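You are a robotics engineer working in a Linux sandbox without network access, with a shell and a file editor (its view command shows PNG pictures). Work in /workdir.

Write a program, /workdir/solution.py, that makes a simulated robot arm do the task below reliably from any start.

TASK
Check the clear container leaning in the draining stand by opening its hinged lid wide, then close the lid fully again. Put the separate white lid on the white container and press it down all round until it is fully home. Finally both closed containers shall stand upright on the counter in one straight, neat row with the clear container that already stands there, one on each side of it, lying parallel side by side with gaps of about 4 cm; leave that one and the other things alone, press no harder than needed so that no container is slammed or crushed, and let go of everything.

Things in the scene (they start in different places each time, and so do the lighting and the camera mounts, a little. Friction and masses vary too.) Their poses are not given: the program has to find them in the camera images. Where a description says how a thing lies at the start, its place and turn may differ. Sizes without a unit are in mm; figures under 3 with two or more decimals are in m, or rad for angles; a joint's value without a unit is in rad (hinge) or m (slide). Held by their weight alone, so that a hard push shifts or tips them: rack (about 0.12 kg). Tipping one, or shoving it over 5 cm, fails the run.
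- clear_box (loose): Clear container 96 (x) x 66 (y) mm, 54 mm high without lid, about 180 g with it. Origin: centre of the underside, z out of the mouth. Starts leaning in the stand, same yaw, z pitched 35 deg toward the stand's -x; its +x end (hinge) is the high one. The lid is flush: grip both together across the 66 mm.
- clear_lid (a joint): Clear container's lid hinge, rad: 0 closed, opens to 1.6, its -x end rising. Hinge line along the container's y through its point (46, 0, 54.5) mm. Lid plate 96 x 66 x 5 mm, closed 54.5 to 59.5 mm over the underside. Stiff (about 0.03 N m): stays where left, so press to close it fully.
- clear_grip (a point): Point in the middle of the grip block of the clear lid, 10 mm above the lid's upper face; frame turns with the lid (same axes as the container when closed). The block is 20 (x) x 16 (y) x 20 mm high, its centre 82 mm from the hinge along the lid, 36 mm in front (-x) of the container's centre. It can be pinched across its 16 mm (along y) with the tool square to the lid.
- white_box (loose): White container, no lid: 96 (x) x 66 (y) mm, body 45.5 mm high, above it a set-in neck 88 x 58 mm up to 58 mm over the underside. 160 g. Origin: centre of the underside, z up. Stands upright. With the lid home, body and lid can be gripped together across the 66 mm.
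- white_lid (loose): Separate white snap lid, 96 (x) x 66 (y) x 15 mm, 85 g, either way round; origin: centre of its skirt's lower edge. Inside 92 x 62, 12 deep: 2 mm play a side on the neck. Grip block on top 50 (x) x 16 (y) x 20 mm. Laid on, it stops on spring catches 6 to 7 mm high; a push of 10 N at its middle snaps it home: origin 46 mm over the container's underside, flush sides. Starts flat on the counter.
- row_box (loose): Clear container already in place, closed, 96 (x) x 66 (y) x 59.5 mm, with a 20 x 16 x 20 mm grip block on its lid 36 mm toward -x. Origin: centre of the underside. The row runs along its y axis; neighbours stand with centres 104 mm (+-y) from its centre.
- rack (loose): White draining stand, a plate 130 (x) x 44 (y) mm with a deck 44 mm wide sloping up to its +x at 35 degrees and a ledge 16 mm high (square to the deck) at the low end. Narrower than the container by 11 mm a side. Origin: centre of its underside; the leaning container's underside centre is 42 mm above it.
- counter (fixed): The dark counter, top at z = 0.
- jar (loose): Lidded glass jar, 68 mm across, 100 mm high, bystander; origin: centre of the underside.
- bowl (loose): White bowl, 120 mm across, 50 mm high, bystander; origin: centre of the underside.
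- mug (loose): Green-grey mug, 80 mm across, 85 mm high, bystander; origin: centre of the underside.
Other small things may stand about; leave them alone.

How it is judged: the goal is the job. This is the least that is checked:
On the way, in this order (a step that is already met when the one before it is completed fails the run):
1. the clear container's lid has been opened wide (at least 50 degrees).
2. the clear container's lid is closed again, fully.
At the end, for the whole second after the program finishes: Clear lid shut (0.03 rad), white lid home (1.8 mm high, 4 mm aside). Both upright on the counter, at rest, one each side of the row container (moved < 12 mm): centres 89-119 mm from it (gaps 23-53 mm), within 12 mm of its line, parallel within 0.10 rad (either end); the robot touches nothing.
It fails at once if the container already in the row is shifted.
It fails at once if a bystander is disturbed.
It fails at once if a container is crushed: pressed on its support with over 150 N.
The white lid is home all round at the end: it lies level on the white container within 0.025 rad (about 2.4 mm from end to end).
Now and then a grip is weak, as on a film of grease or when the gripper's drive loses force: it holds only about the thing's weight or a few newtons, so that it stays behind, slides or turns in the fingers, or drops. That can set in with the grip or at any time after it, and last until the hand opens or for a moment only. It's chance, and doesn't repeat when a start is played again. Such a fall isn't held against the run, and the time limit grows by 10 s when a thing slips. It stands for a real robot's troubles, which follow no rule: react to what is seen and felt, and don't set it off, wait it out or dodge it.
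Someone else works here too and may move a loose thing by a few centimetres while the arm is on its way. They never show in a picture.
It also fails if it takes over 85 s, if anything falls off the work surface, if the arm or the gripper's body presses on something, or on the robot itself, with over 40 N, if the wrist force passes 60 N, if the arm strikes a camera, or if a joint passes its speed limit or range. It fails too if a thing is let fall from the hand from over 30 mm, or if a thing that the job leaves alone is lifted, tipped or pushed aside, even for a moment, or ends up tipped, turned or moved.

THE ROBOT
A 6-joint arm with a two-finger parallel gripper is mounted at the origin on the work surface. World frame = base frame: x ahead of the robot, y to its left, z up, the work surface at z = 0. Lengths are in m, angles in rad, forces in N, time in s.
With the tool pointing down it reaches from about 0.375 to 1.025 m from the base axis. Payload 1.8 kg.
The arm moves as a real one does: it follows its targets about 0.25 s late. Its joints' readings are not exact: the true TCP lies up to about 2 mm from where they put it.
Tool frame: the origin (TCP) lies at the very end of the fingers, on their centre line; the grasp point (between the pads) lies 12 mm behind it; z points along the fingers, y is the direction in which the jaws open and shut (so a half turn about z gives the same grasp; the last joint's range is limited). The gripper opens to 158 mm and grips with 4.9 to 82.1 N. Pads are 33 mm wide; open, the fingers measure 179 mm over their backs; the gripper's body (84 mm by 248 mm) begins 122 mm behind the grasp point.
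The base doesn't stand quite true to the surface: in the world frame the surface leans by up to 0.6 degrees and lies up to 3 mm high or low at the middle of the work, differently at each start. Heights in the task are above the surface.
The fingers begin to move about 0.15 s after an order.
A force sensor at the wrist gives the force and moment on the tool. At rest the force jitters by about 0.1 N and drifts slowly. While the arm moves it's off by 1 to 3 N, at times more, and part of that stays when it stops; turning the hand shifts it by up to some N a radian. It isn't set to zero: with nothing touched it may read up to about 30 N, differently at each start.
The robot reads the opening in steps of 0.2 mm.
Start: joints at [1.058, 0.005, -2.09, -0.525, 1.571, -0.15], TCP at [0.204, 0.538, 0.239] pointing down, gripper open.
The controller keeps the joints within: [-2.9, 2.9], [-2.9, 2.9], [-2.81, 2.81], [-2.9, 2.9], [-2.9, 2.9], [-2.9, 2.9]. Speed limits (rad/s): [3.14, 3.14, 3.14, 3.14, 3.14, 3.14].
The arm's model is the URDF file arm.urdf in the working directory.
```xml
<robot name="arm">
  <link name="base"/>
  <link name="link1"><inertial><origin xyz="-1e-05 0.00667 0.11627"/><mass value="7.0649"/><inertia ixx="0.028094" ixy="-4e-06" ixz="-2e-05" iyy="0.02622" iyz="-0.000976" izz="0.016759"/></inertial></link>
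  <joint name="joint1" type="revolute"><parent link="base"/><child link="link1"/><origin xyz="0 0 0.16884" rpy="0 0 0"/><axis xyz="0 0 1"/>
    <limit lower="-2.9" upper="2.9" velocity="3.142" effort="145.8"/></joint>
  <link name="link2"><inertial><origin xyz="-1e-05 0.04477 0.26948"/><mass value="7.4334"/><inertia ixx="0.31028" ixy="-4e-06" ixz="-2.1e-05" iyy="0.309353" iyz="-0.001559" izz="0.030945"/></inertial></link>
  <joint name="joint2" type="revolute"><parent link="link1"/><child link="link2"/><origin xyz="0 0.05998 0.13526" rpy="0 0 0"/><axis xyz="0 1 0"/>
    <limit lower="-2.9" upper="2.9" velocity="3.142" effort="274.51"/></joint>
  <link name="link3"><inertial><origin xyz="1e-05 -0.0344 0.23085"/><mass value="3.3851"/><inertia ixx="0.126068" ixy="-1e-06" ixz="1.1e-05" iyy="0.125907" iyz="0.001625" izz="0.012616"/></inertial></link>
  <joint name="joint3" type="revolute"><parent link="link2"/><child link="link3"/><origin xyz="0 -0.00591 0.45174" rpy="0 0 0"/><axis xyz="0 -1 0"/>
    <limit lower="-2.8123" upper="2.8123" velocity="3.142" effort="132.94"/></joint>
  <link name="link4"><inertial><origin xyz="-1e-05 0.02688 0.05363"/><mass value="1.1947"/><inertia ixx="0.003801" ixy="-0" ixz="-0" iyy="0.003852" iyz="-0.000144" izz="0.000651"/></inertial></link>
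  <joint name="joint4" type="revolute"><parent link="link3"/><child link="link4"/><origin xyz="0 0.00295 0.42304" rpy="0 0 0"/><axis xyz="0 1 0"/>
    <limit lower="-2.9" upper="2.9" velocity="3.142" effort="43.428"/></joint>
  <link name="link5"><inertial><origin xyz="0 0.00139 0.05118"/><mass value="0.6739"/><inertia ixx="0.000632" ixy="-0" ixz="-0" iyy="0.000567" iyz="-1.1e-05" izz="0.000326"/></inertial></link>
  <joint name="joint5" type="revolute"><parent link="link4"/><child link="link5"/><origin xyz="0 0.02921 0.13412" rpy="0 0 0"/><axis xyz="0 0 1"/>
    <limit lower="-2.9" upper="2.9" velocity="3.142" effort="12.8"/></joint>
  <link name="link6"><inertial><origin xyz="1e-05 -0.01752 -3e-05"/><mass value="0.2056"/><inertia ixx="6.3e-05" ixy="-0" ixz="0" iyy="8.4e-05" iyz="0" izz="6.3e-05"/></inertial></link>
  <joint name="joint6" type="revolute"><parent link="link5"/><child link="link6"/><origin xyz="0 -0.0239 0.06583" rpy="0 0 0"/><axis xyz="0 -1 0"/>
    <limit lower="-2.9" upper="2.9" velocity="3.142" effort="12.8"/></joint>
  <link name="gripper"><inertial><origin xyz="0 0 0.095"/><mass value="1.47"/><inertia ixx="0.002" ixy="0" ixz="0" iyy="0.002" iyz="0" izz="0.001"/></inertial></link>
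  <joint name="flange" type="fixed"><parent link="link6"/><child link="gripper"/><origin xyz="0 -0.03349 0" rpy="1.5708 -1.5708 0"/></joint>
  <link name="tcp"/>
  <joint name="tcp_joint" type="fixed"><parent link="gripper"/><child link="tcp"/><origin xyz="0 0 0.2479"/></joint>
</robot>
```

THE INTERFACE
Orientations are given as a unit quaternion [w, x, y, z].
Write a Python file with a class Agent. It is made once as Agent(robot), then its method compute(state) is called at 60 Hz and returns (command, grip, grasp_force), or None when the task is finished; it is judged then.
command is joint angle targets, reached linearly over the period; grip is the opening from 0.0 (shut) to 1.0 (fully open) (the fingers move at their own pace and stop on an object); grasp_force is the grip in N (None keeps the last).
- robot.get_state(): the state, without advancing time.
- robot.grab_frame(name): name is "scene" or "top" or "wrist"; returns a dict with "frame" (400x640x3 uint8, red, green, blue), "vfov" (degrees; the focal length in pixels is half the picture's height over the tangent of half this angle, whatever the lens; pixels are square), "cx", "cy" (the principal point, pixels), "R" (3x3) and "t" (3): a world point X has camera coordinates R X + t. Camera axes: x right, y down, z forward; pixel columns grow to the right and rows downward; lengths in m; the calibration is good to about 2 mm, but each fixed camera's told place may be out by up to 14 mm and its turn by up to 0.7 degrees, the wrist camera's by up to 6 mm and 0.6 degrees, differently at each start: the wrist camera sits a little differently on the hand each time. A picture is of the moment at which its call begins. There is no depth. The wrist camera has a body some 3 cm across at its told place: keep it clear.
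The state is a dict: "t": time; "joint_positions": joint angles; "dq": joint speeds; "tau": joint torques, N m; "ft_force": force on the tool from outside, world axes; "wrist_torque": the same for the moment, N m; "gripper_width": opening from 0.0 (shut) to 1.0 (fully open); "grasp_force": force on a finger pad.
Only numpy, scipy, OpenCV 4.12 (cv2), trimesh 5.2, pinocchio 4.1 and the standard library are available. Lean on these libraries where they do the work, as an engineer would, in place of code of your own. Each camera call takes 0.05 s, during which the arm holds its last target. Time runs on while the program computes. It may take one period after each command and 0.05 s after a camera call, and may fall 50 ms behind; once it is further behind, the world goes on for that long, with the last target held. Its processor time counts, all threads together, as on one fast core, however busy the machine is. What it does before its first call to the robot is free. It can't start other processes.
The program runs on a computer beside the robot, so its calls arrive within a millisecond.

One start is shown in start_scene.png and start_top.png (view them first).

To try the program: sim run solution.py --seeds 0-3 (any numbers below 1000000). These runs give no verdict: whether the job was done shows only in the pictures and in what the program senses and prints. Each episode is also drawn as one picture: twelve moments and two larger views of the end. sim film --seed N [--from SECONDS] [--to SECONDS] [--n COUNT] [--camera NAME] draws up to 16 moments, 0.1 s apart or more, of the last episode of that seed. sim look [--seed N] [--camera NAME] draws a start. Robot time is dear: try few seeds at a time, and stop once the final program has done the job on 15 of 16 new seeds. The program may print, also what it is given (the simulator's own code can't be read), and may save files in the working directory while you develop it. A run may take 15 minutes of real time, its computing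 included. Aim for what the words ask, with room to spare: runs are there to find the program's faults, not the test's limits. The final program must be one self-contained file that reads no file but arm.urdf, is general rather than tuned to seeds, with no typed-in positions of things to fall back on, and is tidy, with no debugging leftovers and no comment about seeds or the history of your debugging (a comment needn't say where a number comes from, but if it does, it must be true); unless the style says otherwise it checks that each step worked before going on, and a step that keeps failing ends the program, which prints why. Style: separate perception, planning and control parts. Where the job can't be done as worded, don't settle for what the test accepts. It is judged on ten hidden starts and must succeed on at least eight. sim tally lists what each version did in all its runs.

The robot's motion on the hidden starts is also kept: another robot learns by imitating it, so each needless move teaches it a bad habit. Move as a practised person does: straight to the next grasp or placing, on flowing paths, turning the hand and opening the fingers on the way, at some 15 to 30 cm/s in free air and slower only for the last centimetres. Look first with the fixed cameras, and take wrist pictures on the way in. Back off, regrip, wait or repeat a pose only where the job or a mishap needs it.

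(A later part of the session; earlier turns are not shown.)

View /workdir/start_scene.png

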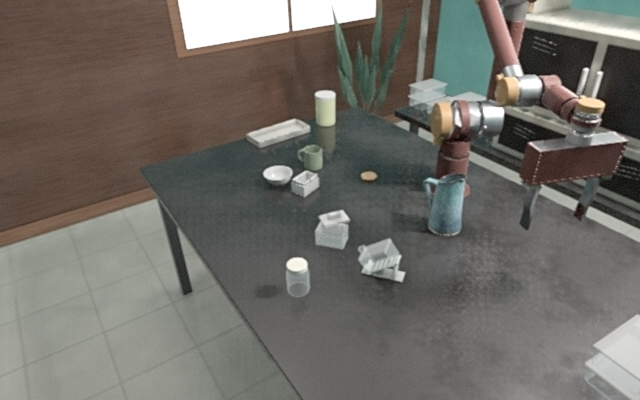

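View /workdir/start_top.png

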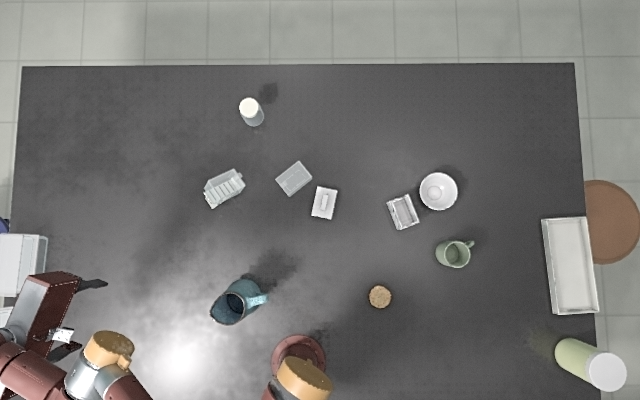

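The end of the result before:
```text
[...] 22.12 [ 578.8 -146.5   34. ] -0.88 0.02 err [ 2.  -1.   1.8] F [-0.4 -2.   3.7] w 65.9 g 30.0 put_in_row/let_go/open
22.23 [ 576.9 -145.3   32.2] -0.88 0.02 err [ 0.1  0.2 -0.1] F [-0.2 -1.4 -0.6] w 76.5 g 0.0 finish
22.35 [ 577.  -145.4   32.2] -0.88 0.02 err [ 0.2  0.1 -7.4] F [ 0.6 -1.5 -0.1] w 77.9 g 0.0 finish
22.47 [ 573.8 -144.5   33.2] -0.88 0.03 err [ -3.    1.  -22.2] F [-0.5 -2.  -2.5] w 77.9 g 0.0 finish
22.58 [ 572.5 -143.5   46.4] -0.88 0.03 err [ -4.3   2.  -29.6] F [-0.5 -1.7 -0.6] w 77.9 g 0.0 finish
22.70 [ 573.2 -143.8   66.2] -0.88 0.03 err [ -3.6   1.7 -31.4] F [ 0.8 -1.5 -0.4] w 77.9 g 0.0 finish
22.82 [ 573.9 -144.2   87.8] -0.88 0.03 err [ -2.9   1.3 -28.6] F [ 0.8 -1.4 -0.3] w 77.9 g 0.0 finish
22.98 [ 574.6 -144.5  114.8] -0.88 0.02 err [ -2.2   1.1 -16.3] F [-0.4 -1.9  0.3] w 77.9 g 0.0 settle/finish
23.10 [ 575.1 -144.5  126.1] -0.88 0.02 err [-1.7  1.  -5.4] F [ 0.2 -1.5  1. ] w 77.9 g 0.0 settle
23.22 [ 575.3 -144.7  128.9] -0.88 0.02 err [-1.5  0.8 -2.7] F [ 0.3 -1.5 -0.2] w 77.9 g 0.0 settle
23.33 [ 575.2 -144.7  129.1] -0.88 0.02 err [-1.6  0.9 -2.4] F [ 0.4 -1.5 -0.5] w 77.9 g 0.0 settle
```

```bash
cd /workdir; python3 dev/rep.py 0 pics 8 9 10 11 21 22 23 24 25
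```

View /workdir/pics/m.png

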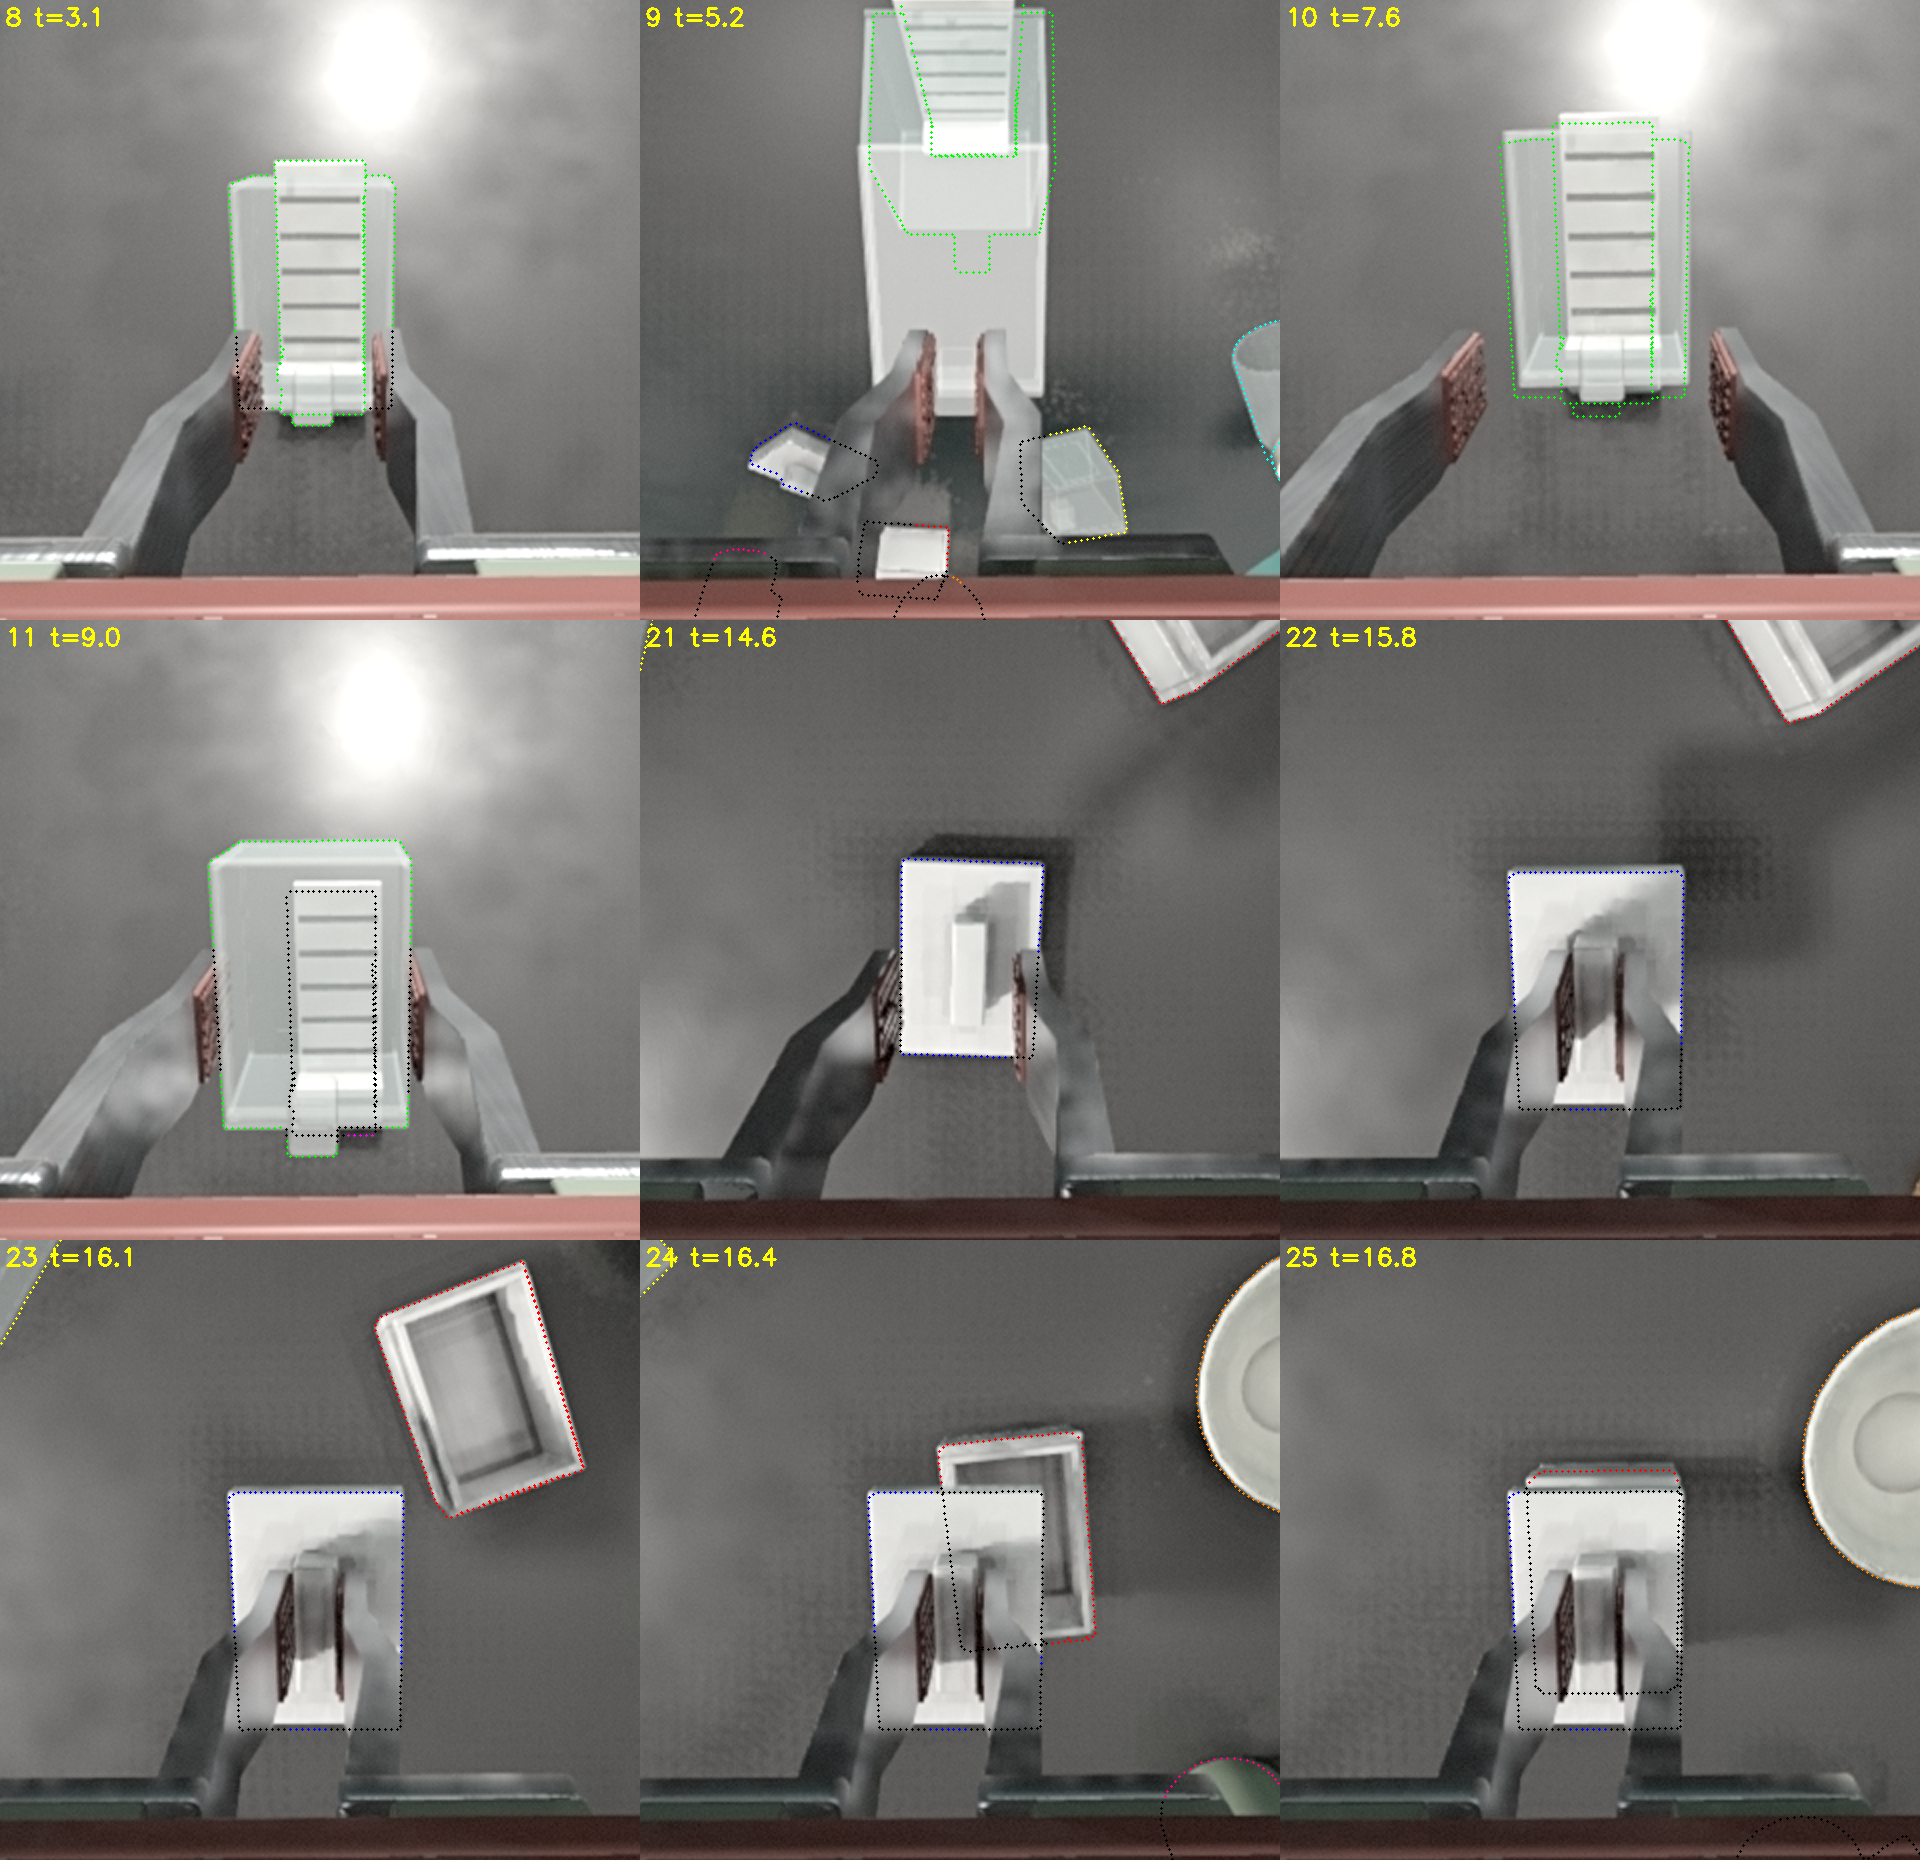

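```bash
cd /workdir; cat > dev/id.py <<'E'
import pickle,numpy as np,sys,pinocchio as pin
from scipy.signal import savgol_filter,lfilter
from scipy.optimize import least_squares
np.set_printoptions(precision=4,suppress=True,linewidth=170)
m=pin.buildModelFromUrdf('arm.urdf'); D=m.createData()
log,fr=pickle.load(open('data/fly.pkl','rb'))
t=np.array([l[0]['t'] for l in log]); q=np.array([l[0]['joint_positions'] for l in log]); c=np.array([l[1] for l in log]); dq=np.array([l[0]['dq'] for l in log]); tau=np.array([l[0]['tau'] for l in log])
# command timeline: reached over the period before next tick, held during pictures
tn=np.r_[t[1:],t[-1]+1/60]; T=np.c_[tn-1/60,tn].ravel(); C=np.stack([np.vstack([c[:1],c[:-1]]),c],1).reshape(-1,6)
h=1/240; tt=np.arange(0,t[-1],h)
I=lambda x,a,b: np.array([np.interp(x,a,b[:,j]) for j in range(6)]).T
Q=I(tt,t,q); V=savgol_filter(I(tt,t,dq),21,2,axis=0); A=savgol_filter(I(tt,t,dq),41,2,deriv=1,delta=h,axis=0)
MA=np.array([pin.rnea(m,D,a,b,cc)-pin.computeGeneralizedGravity(m,D,a) for a,b,cc in zip(Q,V,A)])
def fit(p,show=False):
    R=I(tt-p[0],T,C); a=np.exp(-h/p[1]); R=lfilter([1-a],[1,-a],R-R[0],axis=0)+R[0]; out=[]
    for j in range(6):
        X=np.c_[V[:,j],np.tanh(V[:,j]/.01),MA[:,j],np.ones(len(tt))]; y=R[:,j]-Q[:,j]; b=np.linalg.lstsq(X,y,rcond=None)[0]; out.append(y-X@b)
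        if show: print(j,b*1e3,np.std(out[-1])*1e3)
    return np.concatenate(out)
for p0 in ([.1,.1],[.05,.02]):
    r=least_squares(fit,p0,bounds=(.001,1)); print(r.x); fit(r.x,True)
G=np.array([pin.computeGeneralizedGravity(m,D,a).copy() for a in q])
for k in range(100,330,8): print('%.2f'%t[k],(c[k]-q[k])[1:4]*1e3,dq[k,1:4],(tau[k]-G[k])[1:4])
E
python3 dev/id.py
```

```text
[0.1527 0.1273]
0 [-36.2606  -0.2367   0.9976  -0.1404] 0.40302594858974533
1 [-44.6224   2.8851   1.009   -0.3463] 2.7619600469766707
2 [-44.4332   3.5497   0.9175  -0.1755] 2.322767625156093
3 [-34.6854   3.411    2.5682   0.8886] 2.103434185698386
4 [-35.9494   1.45     5.8898  -0.1375] 0.7995398651041666
5 [ -37.8267    0.6259 -397.5179    0.1691] 0.8338255935882645
[0.1527 0.1273]
0 [-36.2606  -0.2367   0.9976  -0.1404] 0.40302595170464794
1 [-44.6224   2.8851   1.009   -0.3463] 2.7619600530892305
2 [-44.4332   3.5497   0.9175  -0.1755] 2.322767630372471
3 [-34.6854   3.411    2.5682   0.8886] 2.1034341835864985
4 [-35.9494   1.45     5.8898  -0.1375] 0.7995398491648298
5 [ -37.8267    0.6259 -397.5178    0.1691] 0.8338255779154852
1.87 [ 44.5299  28.0169 -19.4564] [ 0.1507  0.083  -0.081 ] [14.27    7.2121 -2.9251]
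2.00 [ 34.1701  22.8077 -13.3376] [ 0.1376  0.0826 -0.0539] [12.6426  6.1361 -2.7417]
2.13 [20.0018 13.9248 -7.4274] [ 0.1162  0.0813 -0.0496] [12.1575  6.2169 -2.8132]
2.27 [ 8.4194  5.7945 -3.0324] [ 0.059   0.0387 -0.0184] [11.499   5.7571 -2.7087]
2.40 [ 3.1324  2.4351 -1.3738] [ 0.024   0.0155 -0.01  ] [12.3747  6.2457 -2.783 ]
2.53 [ 1.2139  1.0104 -0.5668] [ 0.0094  0.0063 -0.0041] [13.0465  6.3263 -2.804 ]
2.67 [ 0.4964  0.4159 -0.2506] [ 0.0031  0.0023 -0.0029] [13.2703  6.4604 -2.7544]
2.80 [ 0.2155  0.2008 -0.1094] [ 0.0006  0.0011 -0.0007] [13.347   6.4283 -2.7633]
2.98 [1.3784 2.2091 3.1044] [ 0.0006  0.0008 -0.0009] [13.4386  6.4228 -2.8497]
3.12 [ 7.7564 12.3812 18.9642] [0.0087 0.0126 0.0007] [14.239   7.06   -1.4875]
3.25 [19.9808 30.921  52.13  ] [0.0381 0.0793 0.081 ] [15.7276  7.645   3.6557]
3.38 [36.2913 54.2583 82.0094] [0.0972 0.1403 0.2412] [17.07    8.2827  3.1722]
3.52 [ 54.0682  77.6876 112.1527] [0.1607 0.2421 0.3362] [18.1022  8.409   3.4246]
3.65 [ 70.6511  95.7129 135.0831] [0.2324 0.3258 0.4541] [18.8343  8.257   3.5089]
3.78 [ 82.4371 104.8673 145.0917] [0.2939 0.3895 0.5278] [18.9076  7.8391  3.4841]
3.92 [ 87.0601 103.2148 141.3873] [0.3352 0.4137 0.5487] [18.1219  7.2177  3.3866]
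4.05 [ 83.6605  91.7155 125.9924] [0.3481 0.395  0.5205] [16.7808  6.6192  3.2895]
4.18 [ 73.306   73.6145 103.0166] [0.3293 0.3427 0.4474] [15.339   6.1355  3.098 ]
4.32 [58.3911 53.2906 77.448 ] [0.2844 0.2682 0.3534] [13.8744  5.9022  2.9564]
4.45 [41.7094 34.6604 53.6167] [0.224  0.1874 0.2548] [12.7791  5.8409  2.8565]
4.58 [25.6556 19.9847 34.1353] [0.1601 0.1209 0.1646] [12.1317  6.0148  2.7289]
4.72 [12.1216  9.6779 19.8535] [0.1002 0.0672 0.0963] [11.9332  6.2125  2.6736]
4.85 [3.4207 3.7358 9.4154] [0.037  0.0279 0.0655] [11.6244  6.4697  2.5552]
4.98 [0.837  1.1778 3.9087] [0.007  0.0127 0.0268] [13.2648  6.3654  2.6261]
5.12 [0.444  0.2874 1.6638] [0.001  0.0029 0.0111] [14.0013  6.4132  2.7139]
5.25 [0.3211 0.0928 0.696 ] [-0.0004  0.0007  0.0035] [14.0433  6.5119  2.7114]
5.38 [0.2194 0.0328 0.3336] [ 0.0003 -0.0002  0.0037] [14.0194  6.4861  2.6581]
5.57 [ 0.1007  0.1979 -0.2683] [ 0.0003 -0.0003  0.0014] [13.9845  6.4752  2.7175]
5.70 [ 0.2082  2.6708 -6.2422] [-0.0004  0.0016 -0.0009] [13.9883  6.5969  2.4877]
```

```bash
cd /workdir; python3 - <<'E'
s=open('dev/id.py').read()
a=s.index('def fit')
s=s[:a]+'''def lp(x,T):
    a=np.exp(-h/T); return lfilter([1-a],[1,-a],x-x[0],axis=0)+x[0]
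def dahl(x,w):
    z=np.zeros(len(x))
    for k in range(1,len(x)): z[k]=min(1,max(-1,z[k-1]+(x[k]-x[k-1])/w))
    return z
for j in range(6):
    def fit(p,show=False):
        R=lp(np.interp(tt-p[0],T,C[:,j]),p[1]); z=dahl(Q[:,j],p[3]); hp=lambda x:x-lp(x,p[2])
        X=np.c_[hp(z),hp(MA[:,j]),hp(V[:,j]),np.exp(-tt/p[2])]; y=R-Q[:,j]; b=np.linalg.lstsq(X,y,rcond=None)[0]
        if show: print(j,p,b*1e3,np.std(y-X@b)*1e3,np.std(y)*1e3)
        return y-X@b
    r=least_squares(fit,[.11,.13,.4,.001],bounds=([0,.01,.02,.0001],[1,1,10,.02]),x_scale=[.1,.1,1,.001]); fit(r.x,True)
'''
open('dev/id.py','w').write(s)
E
python3 dev/id.py
```

```text
0 [0.0738 0.1691 0.1816 0.0011] [ 3.2064  0.7563 37.6487 -0.0984] 0.2870459166932133 2.4885117073169556
1 [0.0792 0.1423 1.0238 0.0004] [ 4.2191  0.385  23.683   0.4604] 1.6037624132664208 4.723406657668749
2 [0.0882 0.1479 1.0239 0.0005] [ 3.7676  1.0829 10.7983 -1.0239] 1.477951168800177 3.976893923993578
3 [0.0841 0.1526 1.5428 0.0002] [ 3.8144  0.7795 12.2368 -0.7861] 1.5621910101061605 5.030876051511369
4 [0.0882 0.1572 2.4801 0.0012] [ 0.6159  7.1962  4.7714 -0.466 ] 0.4378930491797256 1.0120645586029267
5 [0.0651 0.1777 0.1941 0.0001] [  1.3135 -76.0259  34.6116  -0.3648] 0.4494529368216392 5.880004809023866
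```

```bash
cd /workdir; python3 - <<'E'
s=open('dev/id.py').read()
a=s.index('for j in range(6):\n    def fit')
s=s[:a]+'''G=np.array([pin.computeGeneralizedGravity(m,D,a).copy() for a in q]); U=I(tt,t,tau-G)
import cv2
im=np.full((1500,1900,3),255,np.uint8)
for j in range(6):
    def fit(p,show=False):
        R=lp(lp(np.interp(tt-p[0],T,C[:,j]),p[1]),p[3]); hp=lambda x:x-lp(x,p[2])
        X=np.c_[hp(U[:,j]),np.exp(-tt/p[2])]; y=R-Q[:,j]; b=np.linalg.lstsq(X,y,rcond=None)[0]
        if show:
            print(j,p,b*1e3,np.std(y-X@b)*1e3,np.std(y)*1e3)
            for s,col in ((y*1e4,(0,0,255)),(X@b*1e4,(255,0,0)),(V[:,j]*100,(0,160,0)),(0*y,(0,0,0))):
                cv2.polylines(im,[np.c_[tt*140,125+250*j-s].astype(np.int32)],False,col)
        return y-X@b
    r=least_squares(fit,[.08,.13,.8,.02],bounds=([0,.01,.02,.001],[1,1,10,.2]),x_scale=[.1,.1,1,.1]); fit(r.x,True)
cv2.imwrite('pics/m.png',im)
'''
open('dev/id2.py','w').write(s)
E
python3 dev/id2.py
```

View /workdir/pics/m.png

```text
0 [0.063  0.0909 0.4033 0.0909] [0.3028 0.1484] 0.2820363056744458 0.5792126203817444
1 [0.0526 0.0919 1.1195 0.0919] [0.2955 0.8007] 1.7960802198493857 3.4476067742645795
2 [0.0426 0.0996 1.2017 0.0996] [0.5896 2.0161] 1.5513642430464567 3.4881033054258217
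3 [0.0387 0.1032 1.2638 0.1032] [ 1.5559 -1.072 ] 1.3734609510631068 3.779414156907816
4 [0.0847 0.1583 0.4243 0.0091] [ 2.2277 -0.1752] 0.3476313675434062 0.6628835444765289
5 [0.053  0.1127 0.8085 0.0785] [ 1.6175 -0.0165] 0.22235929578853553 0.6994680557207676
```

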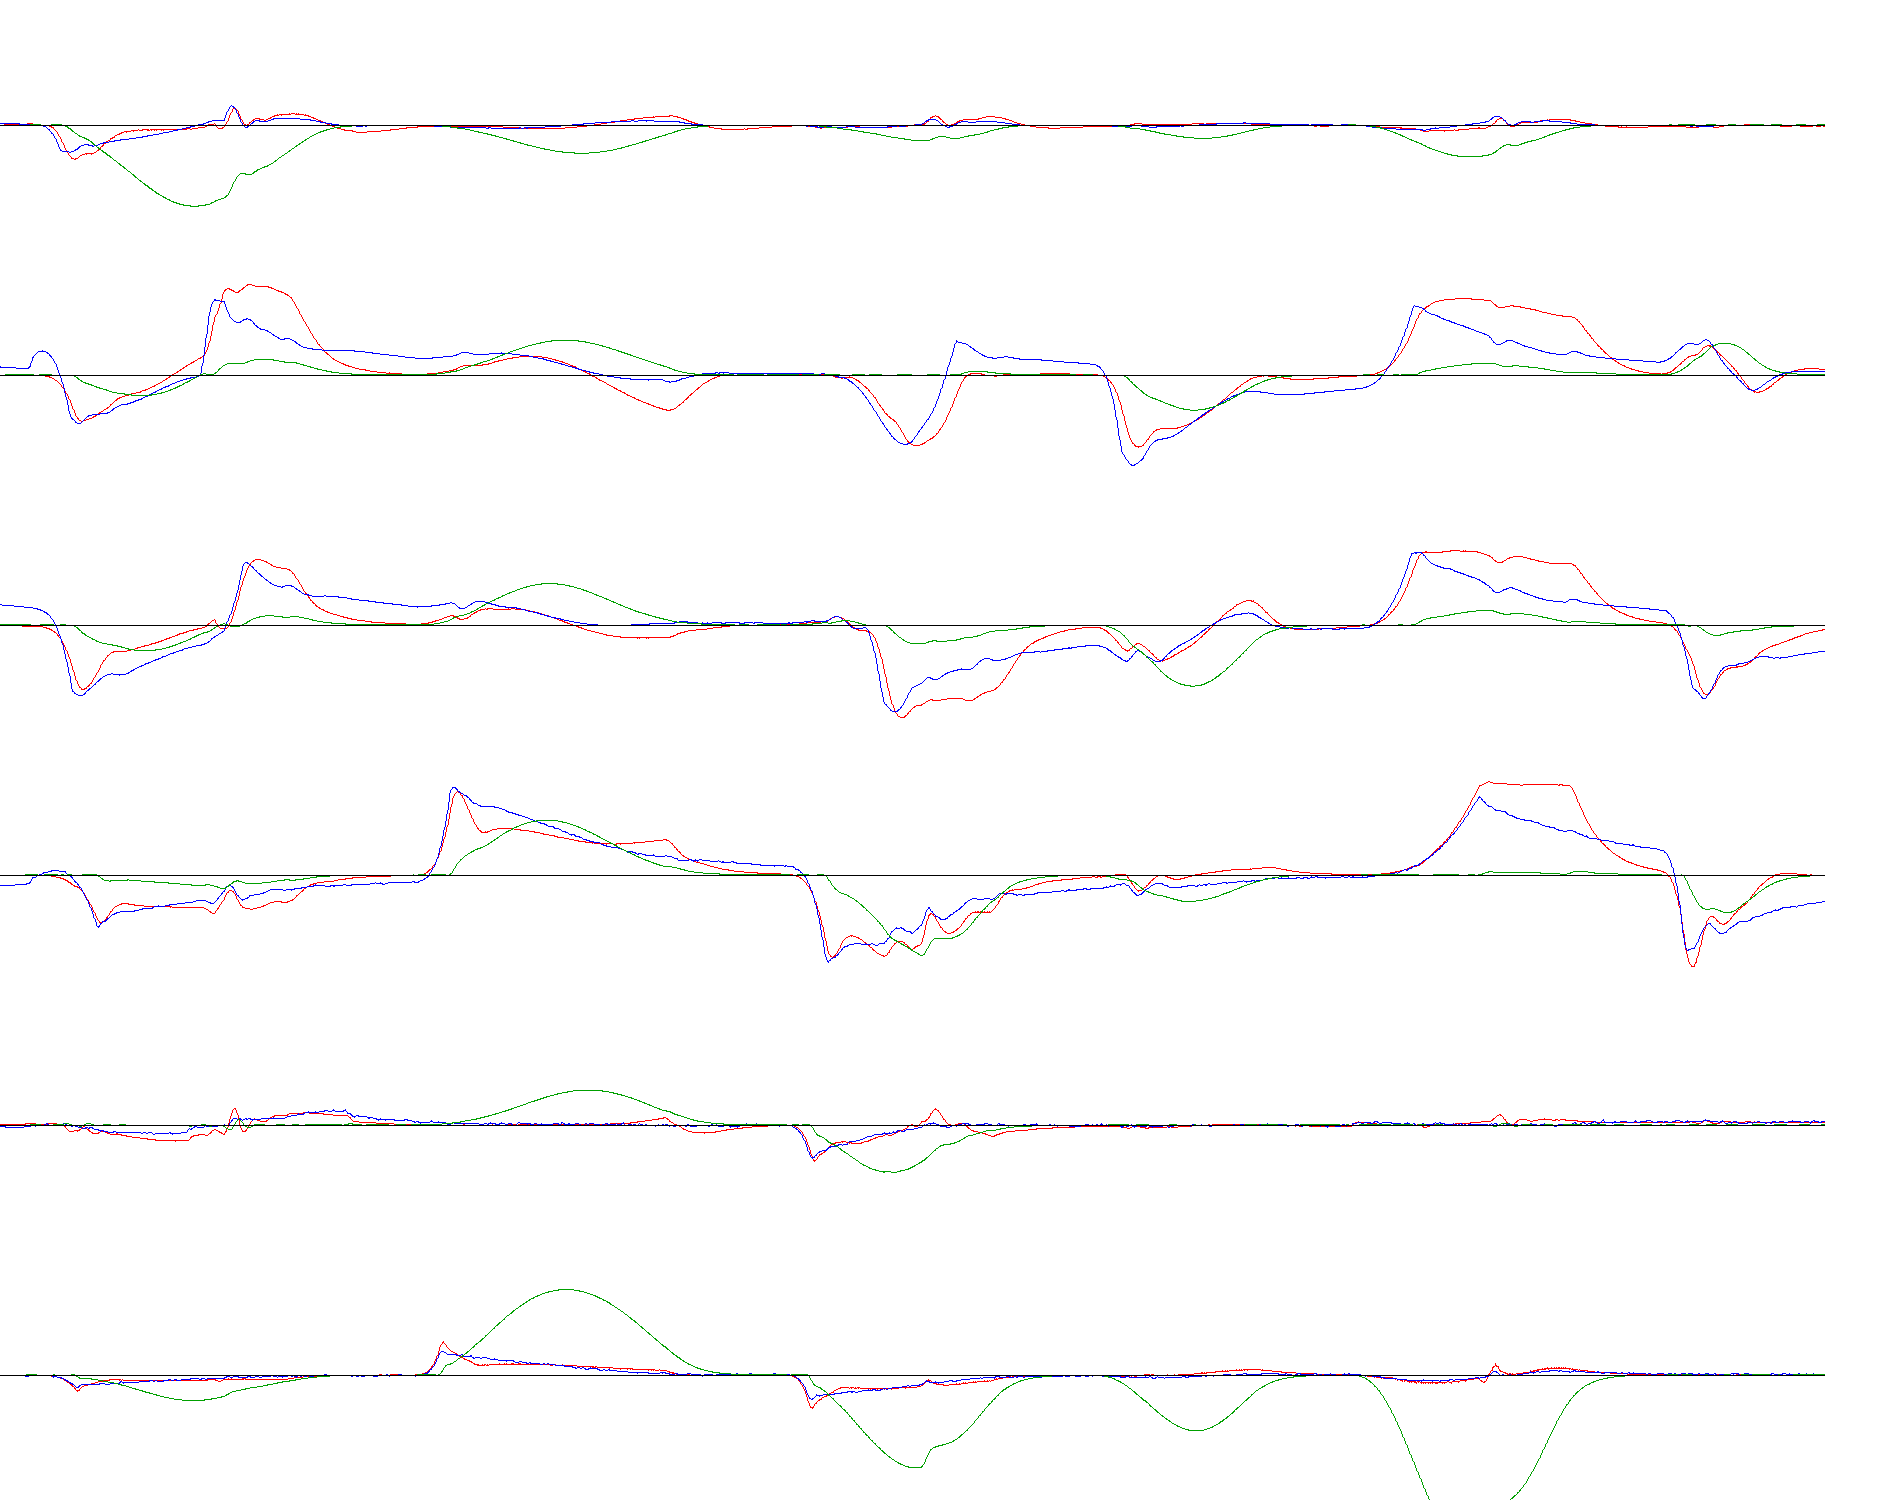

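```bash
cd /workdir; python3 - <<'E'
s=open('dev/id2.py').read()
a=s.index('import cv2')
s=s[:a]+'''
R=np.array([lp(lp(np.interp(tt-.055,T,C[:,j]),.095),.095) for j in range(6)]).T; E=R-Q; Cv=np.gradient(I(tt,T,C),h,axis=0); Rv=np.gradient(R,h,axis=0)
for a,b in ((1.8,2.6),(4.4,5.2),(6.7,7.6),(10.8,11.7),(12.2,13)):
    for k in range(int(a/h),int(b/h),14): print('%.2f'%tt[k],'cmdv %.3f refv %.3f v %.3f'%(np.abs(Cv[k]).max(),np.abs(Rv[k]).max(),np.abs(V[k]).max()),(E[k,1:4]*1e3).round(1),U[k,1:4].round(1))
    print()
'''
open('dev/id3.py','w').write(s)
E
python3 dev/id3.py
```

```text
1.80 cmdv 0.296 refv 0.477 v 0.487 [ 7.9  5.8 -3.5] [16.   8.2 -3. ]
1.86 cmdv 0.230 refv 0.442 v 0.438 [ 7.7  6.  -3.4] [14.3  7.3 -2.9]
1.92 cmdv 0.169 refv 0.398 v 0.405 [ 7.6  5.8 -3. ] [14.2  6.6 -2.8]
1.97 cmdv 0.112 refv 0.347 v 0.351 [ 7.3  5.4 -2.9] [13.1  6.1 -2.8]
2.03 cmdv 0.065 refv 0.291 v 0.293 [ 7.   5.4 -2.9] [13.   6.4 -2.8]
2.09 cmdv 0.029 refv 0.235 v 0.235 [ 6.4  5.1 -2.7] [13.1  6.7 -2.8]
2.15 cmdv 0.007 refv 0.181 v 0.179 [ 5.1  3.9 -2. ] [11.8  6.  -2.8]
2.21 cmdv 0.000 refv 0.132 v 0.127 [ 3.8  2.7 -1.3] [11.5  5.7 -2.7]
2.27 cmdv 0.000 refv 0.091 v 0.084 [ 2.7  1.9 -1. ] [11.5  5.8 -2.7]
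2.33 cmdv 0.000 refv 0.060 v 0.053 [ 1.9  1.5 -0.9] [11.8  6.1 -2.8]
2.38 cmdv 0.000 refv 0.038 v 0.031 [ 1.3  1.2 -0.8] [12.3  6.3 -2.8]
2.44 cmdv 0.000 refv 0.024 v 0.019 [ 1.   0.9 -0.6] [12.7  6.3 -2.8]
2.50 cmdv 0.000 refv 0.015 v 0.012 [ 0.7  0.7 -0.4] [12.9  6.3 -2.8]
2.56 cmdv 0.000 refv 0.009 v 0.007 [ 0.5  0.5 -0.3] [13.1  6.4 -2.8]

4.40 cmdv 0.414 refv 0.677 v 0.675 [-3.7 -1.3  4.2] [13.2  5.8  2.9]
4.46 cmdv 0.340 refv 0.619 v 0.618 [-3.9 -1.3  4.3] [12.8  5.9  2.8]
4.52 cmdv 0.267 refv 0.556 v 0.555 [-4.1 -1.3  4.3] [12.4  6.   2.8]
4.58 cmdv 0.194 refv 0.488 v 0.487 [-4.2 -1.2  4.4] [12.2  6.   2.7]
4.63 cmdv 0.128 refv 0.418 v 0.416 [-4.3 -1.2  4.3] [12.   6.1  2.7]
4.69 cmdv 0.073 refv 0.347 v 0.346 [-4.4 -1.1  4.4] [12.   6.2  2.7]
4.75 cmdv 0.031 refv 0.278 v 0.280 [-4.4 -1.1  4.4] [11.4  6.2  2.8]
4.81 cmdv 0.006 refv 0.212 v 0.215 [-4.2 -0.9  3.7] [11.1  6.2  2.7]
4.87 cmdv 0.000 refv 0.154 v 0.154 [-3.5 -0.6  2.7] [11.9  6.6  2.6]
4.92 cmdv 0.000 refv 0.105 v 0.107 [-2.5 -0.4  2.1] [12.6  6.5  2.7]
4.98 cmdv 0.000 refv 0.069 v 0.069 [-1.7 -0.4  1.7] [13.3  6.4  2.6]
5.04 cmdv 0.000 refv 0.044 v 0.044 [-1.  -0.3  1.3] [13.7  6.4  2.7]
5.10 cmdv 0.000 refv 0.027 v 0.028 [-0.5 -0.2  1. ] [13.9  6.4  2.7]
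5.16 cmdv 0.000 refv 0.017 v 0.017 [-0.1 -0.1  0.8] [14.   6.4  2.7]

6.70 cmdv 0.582 refv 0.716 v 0.711 [-5.8 -7.  -5.4] [-2.9 -7.1 -3.4]
6.76 cmdv 0.453 refv 0.690 v 0.690 [-4.6 -6.9 -6.3] [ 5.1 -6.6 -3.6]
6.82 cmdv 0.324 refv 0.654 v 0.656 [-2.8 -6.9 -6.3] [14.6 -6.5 -3.3]
6.88 cmdv 0.199 refv 0.595 v 0.595 [-0.9 -7.1 -5.9] [16.6 -6.6 -3. ]
6.93 cmdv 0.097 refv 0.514 v 0.513 [-0.2 -7.4 -5.3] [15.8 -7.  -2.7]
6.99 cmdv 0.026 refv 0.419 v 0.417 [-0.1 -7.1 -5.6] [14.3 -6.2 -2.7]
7.05 cmdv 0.000 refv 0.320 v 0.319 [-0.3 -6.7 -5.9] [13.2 -5.7 -2.7]
7.11 cmdv 0.000 refv 0.228 v 0.245 [-0.3 -6.6 -5.6] [13.1 -6.4 -2.8]
7.17 cmdv 0.000 refv 0.153 v 0.171 [-0.2 -5.7 -4.2] [13.8 -6.6 -2.6]
7.22 cmdv 0.000 refv 0.099 v 0.108 [-0.1 -4.5 -3.4] [13.9 -6.3 -2.6]
7.28 cmdv 0.000 refv 0.062 v 0.069 [-0.1 -3.2 -2.9] [13.7 -6.  -2.7]
7.34 cmdv 0.000 refv 0.038 v 0.047 [-0.  -2.3 -2.4] [13.7 -6.  -2.8]
7.40 cmdv 0.000 refv 0.023 v 0.032 [ 0.  -1.7 -1.8] [14.  -6.2 -2.8]
7.46 cmdv 0.000 refv 0.014 v 0.021 [ 0.1 -1.3 -1.3] [14.1 -6.4 -2.8]
7.52 cmdv 0.000 refv 0.008 v 0.013 [ 0.1 -1.  -1. ] [14.2 -6.4 -2.8]
7.58 cmdv 0.000 refv 0.005 v 0.008 [ 0.1 -0.7 -0.8] [14.1 -6.4 -2.8]

10.80 cmdv 0.770 refv 1.235 v 1.233 [6.1 6.5 9. ] [14.6  6.8  2.8]
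10.86 cmdv 0.551 refv 1.152 v 1.153 [6.  6.6 9. ] [14.   6.5  2.8]
10.92 cmdv 0.350 refv 1.037 v 1.038 [5.9 6.4 9. ] [13.6  6.2  2.8]
10.97 cmdv 0.176 refv 0.891 v 0.890 [5.8 6.3 9.1] [13.2  6.   2.9]
11.03 cmdv 0.055 refv 0.725 v 0.723 [5.7 6.2 9.1] [12.8  5.8  2.8]
11.09 cmdv 0.001 refv 0.555 v 0.552 [5.6 6.2 9.1] [12.7  5.7  2.8]
11.15 cmdv 0.000 refv 0.397 v 0.395 [5.5 6.2 9.1] [12.7  5.8  2.8]
11.21 cmdv 0.000 refv 0.268 v 0.266 [5.5 6.3 9. ] [13.7  6.3  2.9]
11.27 cmdv 0.000 refv 0.174 v 0.172 [5.3 5.8 7.6] [14.4  6.5  2.9]
11.32 cmdv 0.000 refv 0.110 v 0.110 [4.4 4.7 5.8] [13.7  6.2  2.8]
11.38 cmdv 0.000 refv 0.068 v 0.069 [3.4 3.6 4.3] [13.5  6.2  2.8]
11.44 cmdv 0.000 refv 0.041 v 0.042 [2.5 2.7 3.3] [13.4  6.2  2.8]
11.50 cmdv 0.000 refv 0.025 v 0.026 [1.8 1.9 2.5] [13.5  6.2  2.8]
11.56 cmdv 0.000 refv 0.015 v 0.016 [1.2 1.4 1.9] [13.5  6.3  2.8]
11.62 cmdv 0.000 refv 0.009 v 0.009 [0.8 1.  1.4] [13.5  6.4  2.8]
11.68 cmdv 0.000 refv 0.005 v 0.006 [0.5 0.7 1.1] [13.6  6.4  2.8]

12.20 cmdv 0.397 refv 0.317 v 0.343 [ 1.4 -6.5 -2.7] [23.8 -9.4 -2.6]
12.26 cmdv 0.298 refv 0.365 v 0.343 [ 0.4 -5.4 -2.9] [20.5 -7.3 -3.1]
12.32 cmdv 0.181 refv 0.381 v 0.374 [-0.6 -4.3 -3.9] [16.7 -5.6 -3.5]
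12.38 cmdv 0.069 refv 0.362 v 0.367 [-1.6 -4.1 -3.9] [13.7 -5.6 -3.2]
12.43 cmdv 0.005 refv 0.313 v 0.312 [-2.5 -4.  -3.7] [10.9 -5.6 -3. ]
12.49 cmdv 0.000 refv 0.244 v 0.253 [-3.3 -3.8 -3.6] [ 8.  -5.6 -3.1]
12.55 cmdv 0.000 refv 0.173 v 0.186 [-3.4 -3.1 -2.9] [ 7.7 -5.2 -3. ]
12.61 cmdv 0.000 refv 0.116 v 0.129 [-2.7 -2.5 -2.1] [ 9.4 -5.3 -2.9]
12.67 cmdv 0.000 refv 0.075 v 0.084 [-1.8 -2.2 -1.4] [11.2 -5.8 -2.8]
12.72 cmdv 0.000 refv 0.047 v 0.054 [-0.9 -1.9 -0.9] [12.5 -6.1 -2.8]
12.78 cmdv 0.000 refv 0.029 v 0.032 [-0.2 -1.6 -0.6] [13.2 -6.1 -2.8]
12.84 cmdv 0.000 refv 0.018 v 0.021 [ 0.2 -1.2 -0.5] [13.6 -6.1 -2.8]
12.90 cmdv 0.000 refv 0.011 v 0.012 [ 0.4 -0.9 -0.4] [13.7 -6.1 -2.8]
12.96 cmdv 0.000 refv 0.006 v 0.008 [ 0.5 -0.7 -0.3] [13.8 -6.2 -2.8]
```

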